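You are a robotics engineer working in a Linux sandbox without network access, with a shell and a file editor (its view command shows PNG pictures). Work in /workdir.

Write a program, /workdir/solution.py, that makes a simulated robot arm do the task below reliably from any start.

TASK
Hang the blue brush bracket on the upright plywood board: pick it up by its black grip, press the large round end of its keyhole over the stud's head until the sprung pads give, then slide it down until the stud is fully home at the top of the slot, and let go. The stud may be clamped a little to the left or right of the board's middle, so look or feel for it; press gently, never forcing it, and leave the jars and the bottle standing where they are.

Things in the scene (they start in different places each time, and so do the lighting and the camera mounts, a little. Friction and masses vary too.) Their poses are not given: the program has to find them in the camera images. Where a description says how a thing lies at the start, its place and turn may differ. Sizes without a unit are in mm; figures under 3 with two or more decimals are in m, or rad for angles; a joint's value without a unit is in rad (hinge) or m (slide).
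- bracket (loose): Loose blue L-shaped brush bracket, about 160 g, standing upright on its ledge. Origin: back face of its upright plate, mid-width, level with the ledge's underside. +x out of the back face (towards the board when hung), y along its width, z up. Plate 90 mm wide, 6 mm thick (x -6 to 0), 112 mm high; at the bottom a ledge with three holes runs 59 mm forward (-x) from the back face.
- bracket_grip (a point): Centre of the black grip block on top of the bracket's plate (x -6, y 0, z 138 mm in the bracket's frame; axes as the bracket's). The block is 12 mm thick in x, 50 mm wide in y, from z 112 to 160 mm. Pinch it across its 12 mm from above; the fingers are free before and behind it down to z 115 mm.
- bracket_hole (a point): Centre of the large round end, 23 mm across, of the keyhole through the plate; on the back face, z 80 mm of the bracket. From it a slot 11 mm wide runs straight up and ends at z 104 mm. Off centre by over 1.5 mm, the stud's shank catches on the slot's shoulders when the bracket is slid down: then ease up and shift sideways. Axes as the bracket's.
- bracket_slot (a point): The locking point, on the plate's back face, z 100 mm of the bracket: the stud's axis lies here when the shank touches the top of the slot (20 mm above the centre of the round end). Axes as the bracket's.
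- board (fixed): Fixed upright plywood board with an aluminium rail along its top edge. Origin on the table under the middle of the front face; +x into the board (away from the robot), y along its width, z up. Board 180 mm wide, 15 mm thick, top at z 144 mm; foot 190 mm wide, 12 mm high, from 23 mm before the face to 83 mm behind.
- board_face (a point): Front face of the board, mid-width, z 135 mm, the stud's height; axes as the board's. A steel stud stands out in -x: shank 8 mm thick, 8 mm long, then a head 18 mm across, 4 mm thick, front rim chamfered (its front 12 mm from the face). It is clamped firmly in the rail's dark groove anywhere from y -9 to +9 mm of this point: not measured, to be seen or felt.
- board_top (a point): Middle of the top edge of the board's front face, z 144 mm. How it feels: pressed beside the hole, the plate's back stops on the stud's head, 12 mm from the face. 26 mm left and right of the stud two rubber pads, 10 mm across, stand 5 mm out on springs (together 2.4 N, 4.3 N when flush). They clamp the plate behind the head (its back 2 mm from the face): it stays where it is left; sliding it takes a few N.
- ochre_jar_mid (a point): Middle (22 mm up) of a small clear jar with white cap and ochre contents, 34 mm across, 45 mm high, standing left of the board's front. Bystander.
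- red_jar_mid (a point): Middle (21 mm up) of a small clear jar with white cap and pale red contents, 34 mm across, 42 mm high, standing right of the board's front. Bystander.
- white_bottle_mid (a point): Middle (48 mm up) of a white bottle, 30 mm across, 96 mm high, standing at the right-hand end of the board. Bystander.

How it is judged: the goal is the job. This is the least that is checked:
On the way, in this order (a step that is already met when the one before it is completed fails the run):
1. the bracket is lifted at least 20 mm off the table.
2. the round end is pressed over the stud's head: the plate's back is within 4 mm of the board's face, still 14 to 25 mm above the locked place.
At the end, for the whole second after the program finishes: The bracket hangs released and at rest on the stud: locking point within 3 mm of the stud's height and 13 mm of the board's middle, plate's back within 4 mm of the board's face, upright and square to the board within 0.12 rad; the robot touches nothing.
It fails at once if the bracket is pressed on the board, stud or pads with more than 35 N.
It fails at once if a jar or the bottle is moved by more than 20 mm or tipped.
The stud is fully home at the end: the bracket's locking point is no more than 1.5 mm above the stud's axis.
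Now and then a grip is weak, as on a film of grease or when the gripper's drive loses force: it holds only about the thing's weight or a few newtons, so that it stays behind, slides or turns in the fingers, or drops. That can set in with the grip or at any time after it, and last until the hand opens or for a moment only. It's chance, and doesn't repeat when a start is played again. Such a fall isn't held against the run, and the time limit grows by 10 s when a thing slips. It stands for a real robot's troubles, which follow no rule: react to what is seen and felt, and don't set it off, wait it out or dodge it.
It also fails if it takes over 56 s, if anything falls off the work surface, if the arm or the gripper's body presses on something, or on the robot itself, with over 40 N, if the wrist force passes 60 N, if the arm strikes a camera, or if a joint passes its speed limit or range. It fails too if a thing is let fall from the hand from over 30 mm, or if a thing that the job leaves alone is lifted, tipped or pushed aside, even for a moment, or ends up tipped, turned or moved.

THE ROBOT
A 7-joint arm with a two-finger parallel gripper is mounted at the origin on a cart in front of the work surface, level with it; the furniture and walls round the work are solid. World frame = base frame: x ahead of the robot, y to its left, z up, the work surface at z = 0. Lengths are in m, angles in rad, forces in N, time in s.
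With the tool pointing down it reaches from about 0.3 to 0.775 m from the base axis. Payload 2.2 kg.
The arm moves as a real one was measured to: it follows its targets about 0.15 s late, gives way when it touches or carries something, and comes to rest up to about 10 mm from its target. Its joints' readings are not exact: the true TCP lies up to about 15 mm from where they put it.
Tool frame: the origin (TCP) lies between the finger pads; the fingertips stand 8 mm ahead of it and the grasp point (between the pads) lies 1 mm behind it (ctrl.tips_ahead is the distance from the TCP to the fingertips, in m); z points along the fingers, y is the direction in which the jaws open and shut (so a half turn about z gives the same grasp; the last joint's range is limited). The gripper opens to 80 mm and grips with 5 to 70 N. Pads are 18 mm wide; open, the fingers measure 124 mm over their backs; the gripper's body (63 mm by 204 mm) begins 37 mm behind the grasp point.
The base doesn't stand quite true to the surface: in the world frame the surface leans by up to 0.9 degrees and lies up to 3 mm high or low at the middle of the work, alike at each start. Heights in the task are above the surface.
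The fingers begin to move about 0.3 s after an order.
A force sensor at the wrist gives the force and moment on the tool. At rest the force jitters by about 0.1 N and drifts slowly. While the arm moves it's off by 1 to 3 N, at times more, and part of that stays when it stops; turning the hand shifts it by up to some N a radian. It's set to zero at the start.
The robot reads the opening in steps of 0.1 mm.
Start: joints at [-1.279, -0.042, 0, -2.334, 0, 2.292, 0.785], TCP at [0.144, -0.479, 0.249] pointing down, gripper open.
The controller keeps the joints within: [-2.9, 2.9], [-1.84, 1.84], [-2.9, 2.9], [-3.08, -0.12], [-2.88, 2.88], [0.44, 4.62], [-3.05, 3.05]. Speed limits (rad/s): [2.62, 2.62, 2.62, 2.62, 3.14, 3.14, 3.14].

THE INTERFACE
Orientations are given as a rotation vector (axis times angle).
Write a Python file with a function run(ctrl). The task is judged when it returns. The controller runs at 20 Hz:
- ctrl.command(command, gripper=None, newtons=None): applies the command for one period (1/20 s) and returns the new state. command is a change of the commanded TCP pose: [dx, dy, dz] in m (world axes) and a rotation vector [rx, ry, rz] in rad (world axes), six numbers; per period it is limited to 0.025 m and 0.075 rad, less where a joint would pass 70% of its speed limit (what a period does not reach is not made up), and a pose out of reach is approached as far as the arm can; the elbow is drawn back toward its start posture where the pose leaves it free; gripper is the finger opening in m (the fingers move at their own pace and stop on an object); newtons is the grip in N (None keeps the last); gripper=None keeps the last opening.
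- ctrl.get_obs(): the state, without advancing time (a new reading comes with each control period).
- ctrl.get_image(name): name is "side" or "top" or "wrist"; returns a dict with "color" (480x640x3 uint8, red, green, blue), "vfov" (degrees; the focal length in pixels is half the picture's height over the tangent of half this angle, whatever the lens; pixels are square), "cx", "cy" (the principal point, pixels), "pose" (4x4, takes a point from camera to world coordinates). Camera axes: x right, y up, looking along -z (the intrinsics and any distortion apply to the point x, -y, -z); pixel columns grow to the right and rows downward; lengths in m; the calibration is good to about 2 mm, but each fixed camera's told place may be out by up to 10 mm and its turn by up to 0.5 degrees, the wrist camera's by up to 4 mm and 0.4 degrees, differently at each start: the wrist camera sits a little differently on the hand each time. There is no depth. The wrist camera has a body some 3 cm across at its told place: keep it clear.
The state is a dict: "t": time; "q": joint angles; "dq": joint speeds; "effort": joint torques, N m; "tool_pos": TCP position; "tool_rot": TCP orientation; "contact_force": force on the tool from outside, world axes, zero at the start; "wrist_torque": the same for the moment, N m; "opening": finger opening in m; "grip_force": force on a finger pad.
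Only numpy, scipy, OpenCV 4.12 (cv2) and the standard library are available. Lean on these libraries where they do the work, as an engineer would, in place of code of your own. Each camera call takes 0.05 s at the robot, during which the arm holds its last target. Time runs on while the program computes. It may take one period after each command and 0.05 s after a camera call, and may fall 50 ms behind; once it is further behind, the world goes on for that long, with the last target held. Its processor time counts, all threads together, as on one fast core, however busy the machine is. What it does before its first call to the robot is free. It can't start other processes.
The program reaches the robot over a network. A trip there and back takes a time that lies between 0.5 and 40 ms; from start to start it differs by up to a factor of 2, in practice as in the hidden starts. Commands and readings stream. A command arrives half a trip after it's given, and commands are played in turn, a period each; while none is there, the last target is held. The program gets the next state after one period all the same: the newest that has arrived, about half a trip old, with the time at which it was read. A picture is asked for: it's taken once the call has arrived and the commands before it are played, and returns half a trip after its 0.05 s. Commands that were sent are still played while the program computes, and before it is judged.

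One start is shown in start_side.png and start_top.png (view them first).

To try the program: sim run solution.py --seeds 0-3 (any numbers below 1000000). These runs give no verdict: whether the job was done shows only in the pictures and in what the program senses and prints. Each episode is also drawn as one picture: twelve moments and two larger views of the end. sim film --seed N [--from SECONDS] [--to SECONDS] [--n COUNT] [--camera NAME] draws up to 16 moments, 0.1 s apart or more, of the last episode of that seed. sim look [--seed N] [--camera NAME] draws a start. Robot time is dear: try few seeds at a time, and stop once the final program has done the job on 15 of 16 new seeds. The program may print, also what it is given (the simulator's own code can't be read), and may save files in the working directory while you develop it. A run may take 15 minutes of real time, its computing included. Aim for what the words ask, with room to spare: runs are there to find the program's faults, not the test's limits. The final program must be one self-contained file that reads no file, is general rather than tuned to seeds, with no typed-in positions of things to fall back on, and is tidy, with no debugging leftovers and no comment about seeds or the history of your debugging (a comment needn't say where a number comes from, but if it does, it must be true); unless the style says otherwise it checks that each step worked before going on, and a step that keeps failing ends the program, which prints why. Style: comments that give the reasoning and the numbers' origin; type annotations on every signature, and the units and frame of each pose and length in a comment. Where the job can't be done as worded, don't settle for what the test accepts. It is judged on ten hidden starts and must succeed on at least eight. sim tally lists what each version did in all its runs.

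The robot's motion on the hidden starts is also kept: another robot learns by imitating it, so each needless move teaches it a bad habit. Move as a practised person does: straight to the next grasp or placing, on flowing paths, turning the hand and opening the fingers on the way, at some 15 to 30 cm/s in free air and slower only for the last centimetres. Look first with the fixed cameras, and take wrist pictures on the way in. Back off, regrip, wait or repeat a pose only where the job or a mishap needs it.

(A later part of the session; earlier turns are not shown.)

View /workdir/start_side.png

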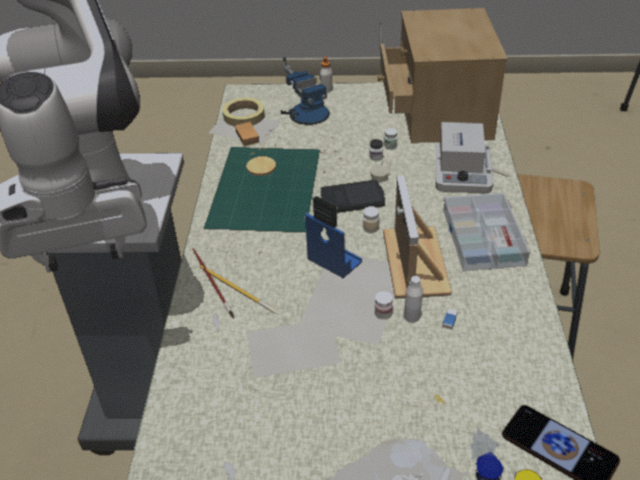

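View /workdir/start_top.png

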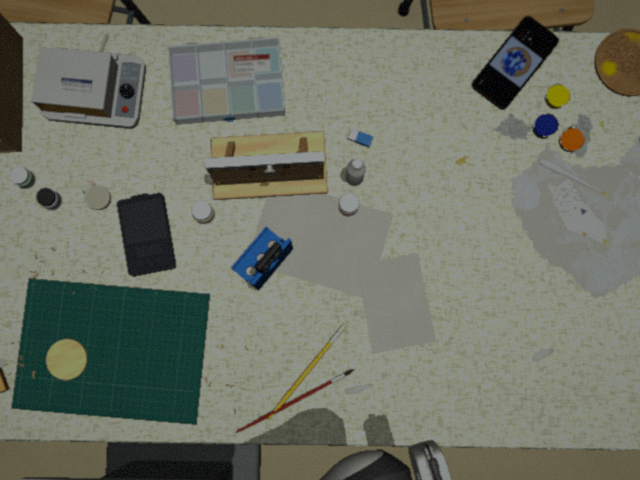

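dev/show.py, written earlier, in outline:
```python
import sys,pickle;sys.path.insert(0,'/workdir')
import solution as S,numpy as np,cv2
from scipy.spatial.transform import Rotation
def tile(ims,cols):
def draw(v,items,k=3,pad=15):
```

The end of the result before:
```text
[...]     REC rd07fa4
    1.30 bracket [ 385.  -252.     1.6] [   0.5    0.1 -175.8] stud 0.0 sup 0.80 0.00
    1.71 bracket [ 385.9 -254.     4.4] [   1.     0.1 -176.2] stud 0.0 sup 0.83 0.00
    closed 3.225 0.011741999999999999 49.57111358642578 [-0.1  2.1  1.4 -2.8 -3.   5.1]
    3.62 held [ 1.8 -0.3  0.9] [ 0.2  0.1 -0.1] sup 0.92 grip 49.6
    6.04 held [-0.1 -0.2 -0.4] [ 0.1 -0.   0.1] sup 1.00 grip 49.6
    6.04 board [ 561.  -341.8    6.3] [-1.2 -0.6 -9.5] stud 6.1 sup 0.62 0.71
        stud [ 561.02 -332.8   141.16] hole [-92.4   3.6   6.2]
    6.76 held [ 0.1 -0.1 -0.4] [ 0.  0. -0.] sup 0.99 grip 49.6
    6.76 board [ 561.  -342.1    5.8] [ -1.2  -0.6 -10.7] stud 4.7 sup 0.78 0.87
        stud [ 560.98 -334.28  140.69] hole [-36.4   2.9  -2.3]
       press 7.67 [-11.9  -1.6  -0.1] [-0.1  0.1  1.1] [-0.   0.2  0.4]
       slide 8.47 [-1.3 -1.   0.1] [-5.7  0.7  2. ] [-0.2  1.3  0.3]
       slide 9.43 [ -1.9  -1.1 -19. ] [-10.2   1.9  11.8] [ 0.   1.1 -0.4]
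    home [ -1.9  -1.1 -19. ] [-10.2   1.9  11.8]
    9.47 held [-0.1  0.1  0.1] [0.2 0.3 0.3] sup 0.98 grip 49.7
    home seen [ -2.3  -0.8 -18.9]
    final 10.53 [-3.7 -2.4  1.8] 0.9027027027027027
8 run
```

```bash
cd /workdir; rm data/rde3fd6.pkl; awk '/^seed 4: ran/,/^seed 5: ran/' dev/last.log | grep press; python3 dev/show.py r78b151 4 5 6 7; python3 -c "
import sys;sys.path.insert(0,'dev')
from show import *
for c,g,n,o in load('rb6d81c')['cmd']:
    if 2.8<o['t']<4: print('%.2f'%o['t'],o['tool_pos']*1000,'%.2f %.1f'%(o['opening']*1000,o['grip_force']),o['contact_force'])
"; sim film --seed 6 --from 5 --to 5.2 --n 1 --camera wrist
```

View /workdir/m.png

```text
       press 4.63 [-106.9   -3.3   13.4] [ 0.  -0.1  0.2] [-0.7  1.1  5.9]
       press 4.74 [-96.9  -5.7   8.8] [ 1.  -0.4  0.5] [-0.4  0.9  2.2]
       press 4.79 [-91.4  -5.4   7.2] [ 0.8 -1.1  1.7] [-0.3  0.8  1.3]
       press 4.84 [-86.7  -4.6   5.4] [0.6 0.7 1.1] [-0.2  0.8  0.5]
       press 4.89 [-82.2  -3.1   3.6] [-0.4  1.2 -0.6] [-0.1  0.7  0.1]
       press 4.94 [-77.3  -1.4   2.3] [-1.4  0.3 -1.2] [-0.1  0.6 -0. ]
       press 4.99 [-71.7   0.1   1.5] [-0.3  0.3 -1.1] [-0.1  0.4 -0. ]
       press 5.04 [-65.8   1.3   1.1] [ 0.3  0.5 -0.5] [-0.1  0.2  0. ]
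       press 5.09 [-60.    1.9   0.9] [0.  1.1 0.2] [-0.1 -0.   0.1]
       press 5.14 [-54.6   2.    0.7] [0.4 0.6 0.2] [-0.2 -0.2  0.2]
       press 5.19 [-50.1   1.7   0.3] [-0.2 -0.7 -0. ] [-0.1 -0.3  0.2]
       press 5.24 [-46.2   1.1  -0.1] [ 0.8 -0.5 -0.5] [-0.1 -0.3  0.2]
       press 5.29 [-42.8   0.3  -0.5] [-0.1 -0.7  0.7] [-0.  -0.3  0.2]
       press 5.34 [-39.8  -0.3  -0.8] [-0.6 -1.   0. ] [ 0.3 -0.7  0.5]
       press 5.46 [-32.6   0.3  -1.4] [ 0.1 -0.5 -0.1] [ 0.4 -0.5  0.5]
       press 5.51 [-30.8   0.7  -1.4] [0.1 0.3 0.2] [ 0.5 -0.4  0.4]
       press 5.56 [-29.5   1.3  -1.5] [ 0.1  0.3 -0.2] [ 0.5 -0.4  0.4]
       press 5.61 [-28.3   1.7  -1.3] [0.2 0.3 0.1] [ 0.5 -0.3  0.3]
       press 5.66 [-27.    2.1  -0.8] [-0.4  0.6  0.1] [ 0.5 -0.2  0.2]
       press 5.71 [-25.8   2.2  -0.2] [ 0.3 -0.1  0.5] [ 0.5 -0.2  0.2]
       press 5.76 [-24.5   2.1   0.3] [ 0.1 -0.1  0.4] [ 0.5 -0.2  0.1]
       press 5.81 [-23.4   1.7   0.7] [-0.1 -0.1  0.5] [ 0.5 -0.2  0. ]
       press 5.86 [-22.2   1.1   0.9] [-0.3 -0.9 -0.3] [ 0.4 -0.1 -0. ]
       press 5.91 [-21.2   0.6   0.8] [-0.5 -0.2 -0.3] [ 0.4 -0.1 -0.1]
       press 5.96 [-20.    0.2   0.4] [-0.3 -0.1 -0.3] [ 0.4 -0.  -0.1]
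       press 6.01 [-18.8   0.1  -0.2] [ 0.2 -0.3 -0.2] [ 0.4  0.  -0.1]
       press 6.06 [-17.5   0.2  -0.7] [ 0.4  0.7 -0.4] [ 0.4  0.  -0.1]
       press 6.11 [-16.1   0.5  -1.1] [-0.1  0.2 -0.2] [ 0.4  0.  -0. ]
       press 6.16 [-14.7   0.8  -1.2] [ 0.2  0.  -0.8] [ 0.4  0.  -0. ]
       press 6.21 [-13.3   1.1  -1.1] [ 0.3  0.9 -0.1] [ 0.4  0.1 -0. ]
       press 6.26 [-12.3   1.2  -0.7] [-2.   0.   0.3] [ 0.4  0.1 -0. ]
       press 6.31 [-12.4   1.1  -0.7] [-1.9  0.3 -0. ] [ 0.5  0.3 -0. ]
       press 6.36 [-12.4   0.9  -0.6] [-2.7  0.4  0.1] [ 0.5  0.5 -0.1]
       press 6.41 [-12.3   0.6  -0.5] [-2.6  0.8  0.3] [ 0.6  0.6 -0.1]
       press 6.46 [-12.2   0.5  -0.5] [-4.   0.7  0.5] [ 0.6  0.7 -0.1]
       press 6.51 [-12.1   0.5  -0.5] [-4.5  0.9  0.7] [ 0.6  0.8 -0.1]
       press 6.56 [-12.    0.5  -0.5] [-5.2  0.8  1. ] [ 0.6  0.8 -0.1]
       press 6.61 [-11.9   0.5  -0.5] [-6.   0.8  1.2] [ 0.6  0.9 -0.1]
       press 6.66 [-11.9   0.5  -0.5] [-6.7  0.7  1.3] [ 0.6  0.9 -0.1]
       press 6.71 [-11.8   0.5  -0.4] [-7.4  0.7  1.4] [ 0.6  1.  -0.1]
       press 6.76 [-11.7   0.5  -0.4] [-8.1  1.1  1.2] [ 0.6  1.1 -0.1]
[(0, 'wrist', 0.28), (1, 'top', 0.28), (2, 'wrist', 1.63), (3, 'wrist', 2.0), (4, 'wrist', 3.92), (5, 'wrist', 4.63), (6, 'wrist', 5.34), (7, 'wrist', 7.01), (8, 'wrist', 7.33), (9, 'wrist', 7.63), (10, 'wrist', 7.95)]
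2.84 [ 428.93 -280.86  136.62] 34.51 0.0 [ 0.18  0.18 -0.18]
2.89 [ 429.21 -280.4   136.56] 29.97 0.0 [ 0.24 -0.08  0.23]
2.94 [ 429.25 -280.29  136.49] 25.13 0.0 [ 0.22  0.07 -0.  ]
2.99 [ 429.03 -280.58  136.41] 20.19 0.0 [ 0.39  0.32 -0.03]
3.04 [ 428.61 -281.18  136.35] 15.14 0.0 [ 0.03 -0.1  -0.18]
3.09 [ 428.15 -281.81  136.27] 11.74 50.0 [-0.3  -0.76 -0.41]
3.14 [ 427.9  -282.31  136.28] 11.74 50.0 [ 0.26 -0.84 -0.52]
3.19 [ 427.82 -282.45  136.27] 11.74 50.0 [ 0.05 -0.08  0.43]
3.24 [ 427.91 -282.26  136.24] 11.74 37.5 [-0.56  0.23  2.55]
3.29 [ 428.09 -282.    136.23] 11.95 9.4 [-0.58 -0.42  0.19]
3.34 [ 428.4  -281.97  136.43] 11.95 7.4 [-0.57  0.04 -1.5 ]
3.39 [ 429.17 -282.43  137.67] 11.95 7.2 [-0.44  0.21 -2.39]
3.44 [ 430.59 -283.36  141.02] 11.95 7.1 [ 0.58  0.26 -2.05]
3.49 [ 432.   -284.54  146.89] 11.95 7.1 [-0.11 -0.34 -2.49]
3.54 [ 433.12 -285.73  155.09] 11.95 7.1 [ 0.25  0.68 -2.7 ]
3.66 [ 433.73 -287.09  178.81] 7.62 0.0 [ 0.77 -1.06  1.72]
3.71 [ 432.99 -286.76  187.52] 2.68 0.0 [ 0.12 -0.4   2.96]
3.76 [ 431.99 -286.02  193.97] 0.93 0.0 [ 1.65 -1.12  3.16]
3.81 [ 430.9  -285.03  198.39] 0.41 0.0 [ 0.37 -0.72  1.76]
3.86 [ 429.75 -283.9   200.91] 0.41 0.0 [-0.06 -1.15  1.22]
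3.98 [ 427.67 -282.    201.18] 0.41 0.0 [ 0.67 -0.03 -0.26]
picture: /workdir/pics/part_0_6.png
```

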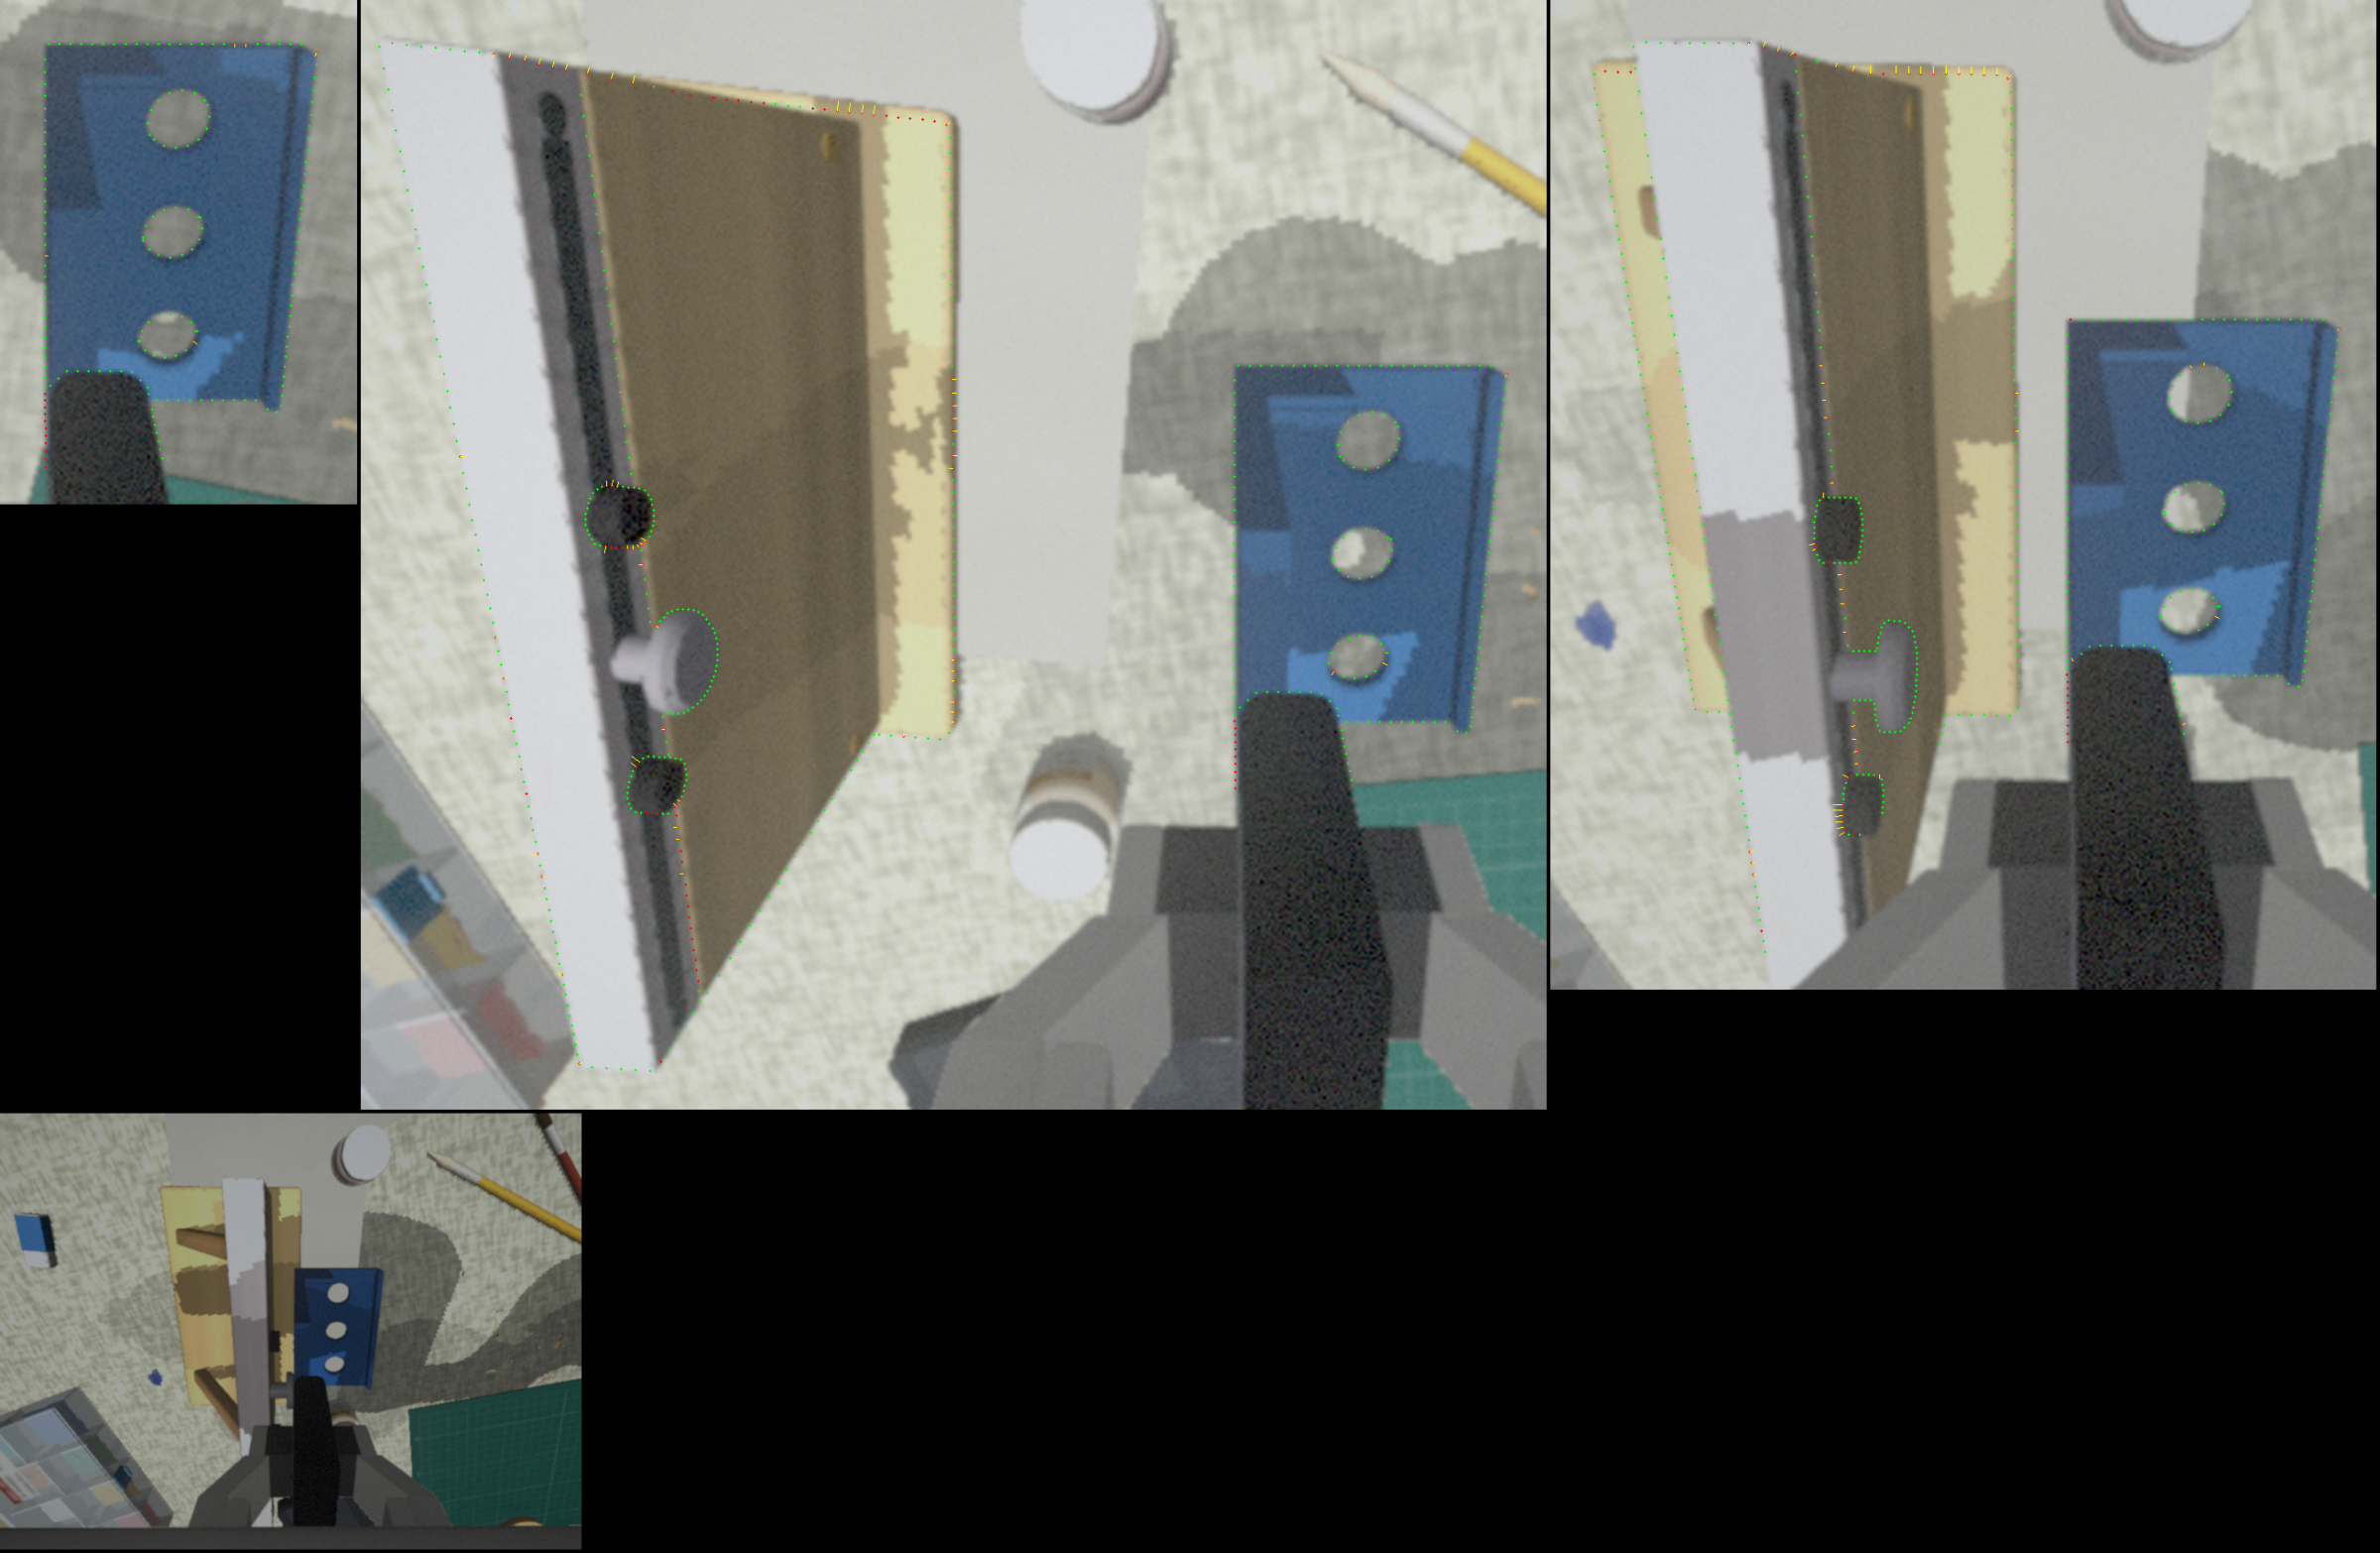

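```bash
cd /workdir; cat > dev/bundle.py <<'E'
import sys,glob;sys.path.insert(0,'dev')
from show import *
from scipy.optimize import least_squares
K=[0,0]
def pixels(s,Q):
    q=Q[...,:2]/np.maximum(Q[...,2:],0.02);r=np.minimum((q*q).sum(-1,keepdims=True),1.3);return q*(1+K[0]*r+K[1]*r*r)*s.focal+s.centre
def rays(s,uv):
    d=(uv-s.centre)/s.focal;q=d
    for _ in range(6):r=np.minimum((q*q).sum(-1,keepdims=True),1.3);q=d/(1+K[0]*r+K[1]*r*r)
    return np.concatenate([q,np.ones_like(uv[...,:1])],-1)
S.View.pixels=pixels;S.View.rays=rays
items=[]
for fn in sorted(glob.glob('data/r*.pkl')):
    R=pickle.load(open(fn,'rb'))
    for j,vp,hid,kind,a,k,r in R['fit']:
        if j<2 or j>6 or r['support']<.5: continue
        v=S.View(R['img'][j][1]);v.hidden=hid;items.append([fn[5:-4],j,kind,v,r['pose'],r['stud_y']])
def fields(kind,P,own):
    P=P*1000;x,y,z=P.T;X,Y,Z=np.eye(3);sy=np.sign(y)[:,None];F={}
    def f(n,m,d):F[n]=m[:,None]*d*1e-3
    if kind=='board':
        f('footx0',(own==0)&(x<-19),X);f('footx1',(own==0)&(x>78),X);f('footy',(own==0)&(abs(y)>91),sy*Y);f('plyy',own==1,sy*Y)
        f('raily',(own==2)&(abs(y)>89),sy*Y);f('railx1',(own==2)&(x>14),X);f('railx0',(own==2)&(x<1),X);f('railz0',(own==2)&(z<128),Z)
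        for n,m in(('shank',own==3),('head',own==4),('pad',own>4)):
            c=np.zeros(len(P))
            for o in np.unique(own[m]):c[own==o]=SY*1000+{3:0,4:0,5:26,6:-26}[o]
            d=np.c_[0*x,y-c,z-135];f(n,m,d/(np.linalg.norm(d,axis=1,keepdims=True)+1e-9))
        f('padx',(own>4)&(x<-4),X);f('headx',(own==4)&(x<-10),X)
    else:
        d=P[:,None,:2]-S.LEDGE_HOLES[None,:,:2]*1000;r=np.linalg.norm(d,axis=2);i=r.argmin(1);h=(own==0)&(r.min(1)<9)
        f('holer',h,np.c_[d[np.arange(len(P)),i]/7.5,0*x]);f('holex',h,X);f('holey',h,(i-1)[:,None]*Y);f('thick',(own==0)&(z>5),Z)
        f('W',~h&(own<5)&(abs(y)>44),sy*Y);f('L',x<-58,X);f('lipz',(own==2)&(z>10),Z);f('gz',(own>2)&(own<5)&(z>33),Z);f('gx',(own>2)&(own<5)&(x<-23),X)
        f('blky',(own==5)&(abs(y)>22),sy*Y);f('blkx',(own==5),np.sign(x+6)[:,None]*X)
    return F
fixed=sys.argv[1].split(',') if len(sys.argv)>1 else []
val={}
for it in range(7):
    H={};names=None;rows=[]
    for item in items:
        fn,j,kind,v,T,SY=item;sol=S.BRACKET if kind=='bracket' else S.BOARD
        P,uv,N,own,bey=S.outline(v,sol,T,SY);F=fields(kind,P,own);P=P+sum(F[n]*val.get(n,0) for n in F)
        C=v.from_world@T;uv=v.pixels(S.apply(C,P));off,ok=S.find_edges(v,uv,N,np.array([s.material for s in sol])[own],bey,5 if it<3 else 2)
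        pr=lambda P:(v.pixels(S.apply(C,P))*N).sum(1);b=pr(P);pv=S.GRIP
        Jp=[(pr(S.apply(S.pose(d[:3],d[3:]),P-pv)+pv)-b)/1e-5 for d in np.eye(6)*1e-5]+[(pr(P+1e-5*np.outer((own>2)&(kind=='board'),[0,1,0]))-b)/1e-5]
        G={n:(pr(P+F[n]*.01)-b)/.01 for n in F}
        for i in(0,1):K[i]+=1e-4;G['k%d'%(i+1)]=(pr(P)-b)/1e-4*.01;K[i]-=1e-4
        w=ok/(1+(off/(2.5 if it<3 else .6))**2);rows.append((np.array(Jp).T,G,off,w,ok))
    names=sorted({n for r in rows for n in r[1]}-set(fixed));A=np.eye(len(names))*4;bb=-4*np.array([val.get(n,0) for n in names]);sv=[]
    for i,n in enumerate(names):
        if n[0]=='k':A[i,i]=.01;bb[i]=0
    for Jp,G,off,w,ok in rows:
        Jg=np.array([G.get(n,0*off) for n in names]).T;Hi=np.linalg.inv(Jp.T@(Jp*w[:,None])+np.eye(7)*100);B=Jp.T@(Jg*w[:,None]);g=Jp.T@(w*off)
        A+=Jg.T@(Jg*w[:,None])-B.T@Hi@B;bb+=Jg.T@(w*off)-B.T@Hi@g;sv.append((Hi,B,g))
    dx=np.linalg.solve(A,bb)
    for n,d in zip(names,dx):val[n]=val.get(n,0)+d
    K[0]=val.get('k1',0)*.01;K[1]=val.get('k2',0)*.01
    for item,(Hi,B,g) in zip(items,sv):
        d=Hi@(g-B@dx);item[4]=item[4]@S.pose(S.GRIP)@S.pose(d[:3],d[3:6])@S.pose(-S.GRIP);item[5]+=d[6]
    print(it,'mad %.3f'%np.median(np.concatenate([abs(r[2][r[4]]) for r in rows])))
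print({n:round(float(x),2) for n,x in val.items()})
for fn,j,kind,v,T,SY in items:
    if kind=='board' or j<4:print(fn,j,kind,S.apply(T,S.STUD+[0,SY,0])*1000,np.degrees(Rotation.from_matrix(T[:3,:3]).as_euler('xyz')),round(SY*1000,1))
E
python3 dev/bundle.py k2
```

View /workdir/pics/part_0_6.png

```text
Traceback (most recent call last):
  File "/workdir/dev/bundle.py", line 53, in <module>
    A+=Jg.T@(Jg*w[:,None])-B.T@Hi@B;bb+=Jg.T@(w*off)-B.T@Hi@g;sv.append((Hi,B,g))
                                    ^^^^^^^^^^^^^^^^^^^^^^^^^
numpy._core._exceptions._UFuncOutputCastingError: Cannot cast ufunc 'add' output from dtype('float64') to dtype('int64') with casting rule 'same_kind'
```

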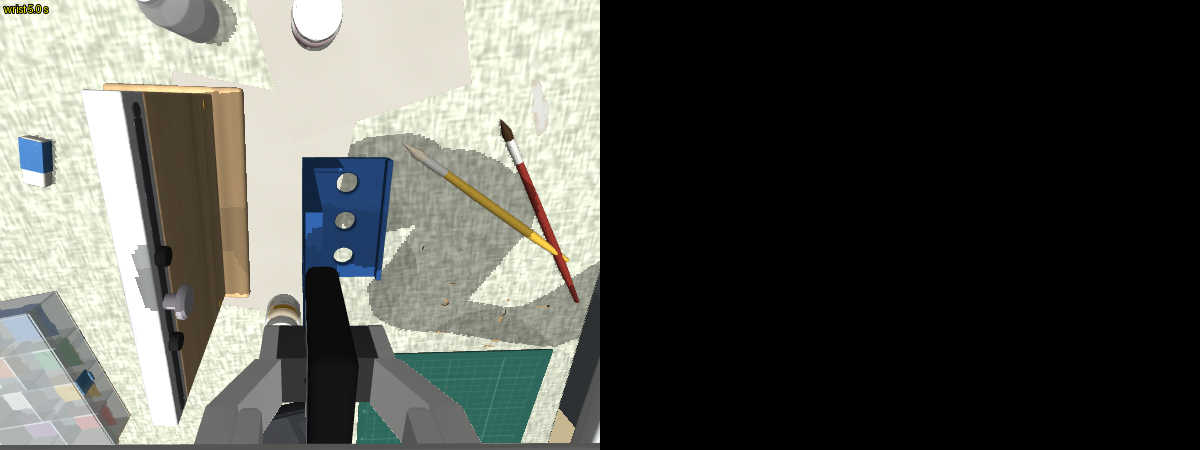

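```bash
cd /workdir; sed -i 's/bb=-4\*np.array/bb=-4.*np.array/' dev/bundle.py; python3 dev/bundle.py k2;  python3 dev/bundle.py | head -8; python3 dev/bundle.py k1,k2 | head -8
```

```text
0 mad 0.280
1 mad 0.248
2 mad 0.251
3 mad 0.246
4 mad 0.220
5 mad 0.210
6 mad 0.207
{'L': -0.02, 'W': -0.08, 'blkx': -0.06, 'blky': -0.23, 'footx0': 0.58, 'footx1': -0.11, 'footy': 0.28, 'gx': -0.07, 'gz': 0.21, 'head': -0.26, 'headx': -0.16, 'holer': 0.14, 'holex': -0.11, 'holey': -0.08, 'k1': -0.24, 'lipz': -0.15, 'pad': -0.08, 'padx': 0.19, 'plyy': -0.19, 'railx0': 0.31, 'railx1': -0.4, 'raily': -0.1, 'railz0': -0.01, 'shank': -0.09, 'thick': 0.14}
r20fbf7 2 bracket [ 400.15 -298.55  140.57] [   1.24   -0.91 -154.69] 0.0
r20fbf7 3 bracket [ 401.27 -299.23  143.08] [   1.18   -0.84 -155.22] 0.0
r20fbf7 5 board [ 552.68 -318.13  143.65] [-1.62 -0.95  3.64] 7.0
r20fbf7 6 board [ 553.38 -319.04  143.62] [-1.7  -0.02  3.42] 6.7
r22678042 2 bracket [ 426.76 -239.76  142.16] [-0.07  0.96 81.34] 0.0
r22678042 3 bracket [ 428.82 -239.57  143.52] [-0.2   1.3  81.16] 0.0
r22678042 5 board [ 571.58 -390.27  145.19] [-1.24 -0.74 -1.72] -6.7
r22678042 6 board [ 571.27 -391.1   146.01] [-1.41 -0.06 -1.75] -7.3
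r22899529 2 bracket [ 485.58 -326.74  140.84] [ -0.85  -1.69 -66.28] 0.0
r22899529 3 bracket [ 486.73 -327.76  142.3 ] [ -0.75  -1.79 -66.12] 0.0
r22899529 5 board [ 596.66 -339.71  143.45] [ -1.39  -1.64 -14.21] 2.1
r22899529 6 board [ 598.21 -341.15  142.33] [ -1.38  -1.21 -14.54] 1.4
r22899530 2 bracket [ 430.29 -266.89  141.56] [ -0.51  -1.38 -76.75] 0.0
r22899530 3 bracket [ 431.28 -267.4   142.64] [ -0.34  -1.51 -76.77] 0.0
r22899530 5 board [ 594.63 -239.3   142.53] [-1.44 -0.65  7.81] -3.1
r22899530 6 board [ 595.49 -240.48  143.38] [-1.25 -0.22  7.95] -2.3
r5e87c3 2 bracket [ 456.74 -242.75  139.51] [ -0.87  -1.02 -39.44] 0.0
r5e87c3 3 bracket [ 457.84 -242.68  140.2 ] [ -0.77  -1.15 -39.49] 0.0
r5e87c3 5 board [ 579.32 -257.17  141.06] [-1.44 -1.51 -9.65] -8.3
r5e87c3 6 board [ 580.12 -257.85  140.62] [-1.54 -0.53 -9.72] -8.2
r70babc 2 bracket [ 459.32 -155.47  140.08] [-0.44  1.35 93.87] 0.0
r70babc 3 bracket [ 460.   -155.75  141.22] [-0.42  1.55 93.56] 0.0
r70babc 5 board [ 622.13 -293.94  143.76] [-2.05  0.2   2.84] 3.6
r70babc 6 board [ 621.84 -294.2   144.83] [-2.09 -0.02  3.12] 3.1
r78b151 2 bracket [ 458.44 -209.87  136.4 ] [-0.83 -0.13 11.02] 0.0
r78b151 3 bracket [ 459.48 -210.41  138.33] [-1.15 -0.17 10.63] 0.0
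r78b151 5 board [ 553.99 -281.48  140.28] [ -1.31  -1.56 -14.52] 1.6
r78b151 6 board [ 554.31 -282.07  139.41] [ -1.51  -0.69 -14.53] 1.6
rb6d81c 2 bracket [ 424.26 -286.15  139.57] [   0.31   -1.31 -104.82] 0.0
rb6d81c 3 bracket [ 425.81 -286.44  140.71] [   0.4    -1.32 -104.71] 0.0
rd07fa4 2 bracket [ 384.88 -250.76  136.63] [   0.77    0.   -175.59] 0.0
rd07fa4 3 bracket [ 385.63 -251.66  139.45] [   1.07    0.06 -176.19] 0.0
rd07fa4 5 board [ 560.54 -331.95  142.39] [-1.43 -0.67 -9.58] 6.2
rd07fa4 6 board [ 560.76 -333.59  141.92] [ -1.38  -0.36 -10.59] 5.3
re45779 2 bracket [ 467.95 -418.22  144.96] [ -1.26  -1.5  -63.33] 0.0
re45779 3 bracket [ 468.59 -418.55  145.28] [ -1.25  -1.65 -63.25] 0.0
re45779 5 board [ 599.48 -340.49  143.92] [ -1.65  -0.71 -10.71] -3.2
re45779 6 board [ 599.71 -340.74  144.45] [ -1.65  -0.64 -10.62] -3.0
0 mad 0.280
1 mad 0.248
2 mad 0.250
3 mad 0.246
4 mad 0.219
5 mad 0.209
6 mad 0.205
{'L': -0.03, 'W': -0.06, 'blkx': -0.06, 'blky': -0.23, 'footx0': 0.56, 'footx1': -0.09, 'footy': 0.3, 'gx': -0.08, 'gz': 0.22, 'head': -0.26, 'headx': -0.17, 'holer': 0.14, 'holex': -0.12, 'holey': -0.07, 'k1': -0.64, 'k2': 0.31, 'lipz': -0.12, 'pad': -0.08, 'padx': 0.19, 'plyy': -0.18, 'railx0': 0.29, 'railx1': -0.4, 'raily': -0.09, 'railz0': 0.03, 'shank': -0.09, 'thick': 0.15}
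0 mad 0.280
1 mad 0.248
2 mad 0.251
3 mad 0.246
4 mad 0.222
5 mad 0.211
6 mad 0.207
{'L': -0.02, 'W': -0.08, 'blkx': -0.06, 'blky': -0.23, 'footx0': 0.61, 'footx1': -0.14, 'footy': 0.28, 'gx': -0.07, 'gz': 0.21, 'head': -0.26, 'headx': -0.15, 'holer': 0.14, 'holex': -0.11, 'holey': -0.08, 'lipz': -0.16, 'pad': -0.07, 'padx': 0.2, 'plyy': -0.19, 'railx0': 0.29, 'railx1': -0.44, 'raily': -0.12, 'railz0': 0.01, 'shank': -0.09, 'thick': 0.14}
```

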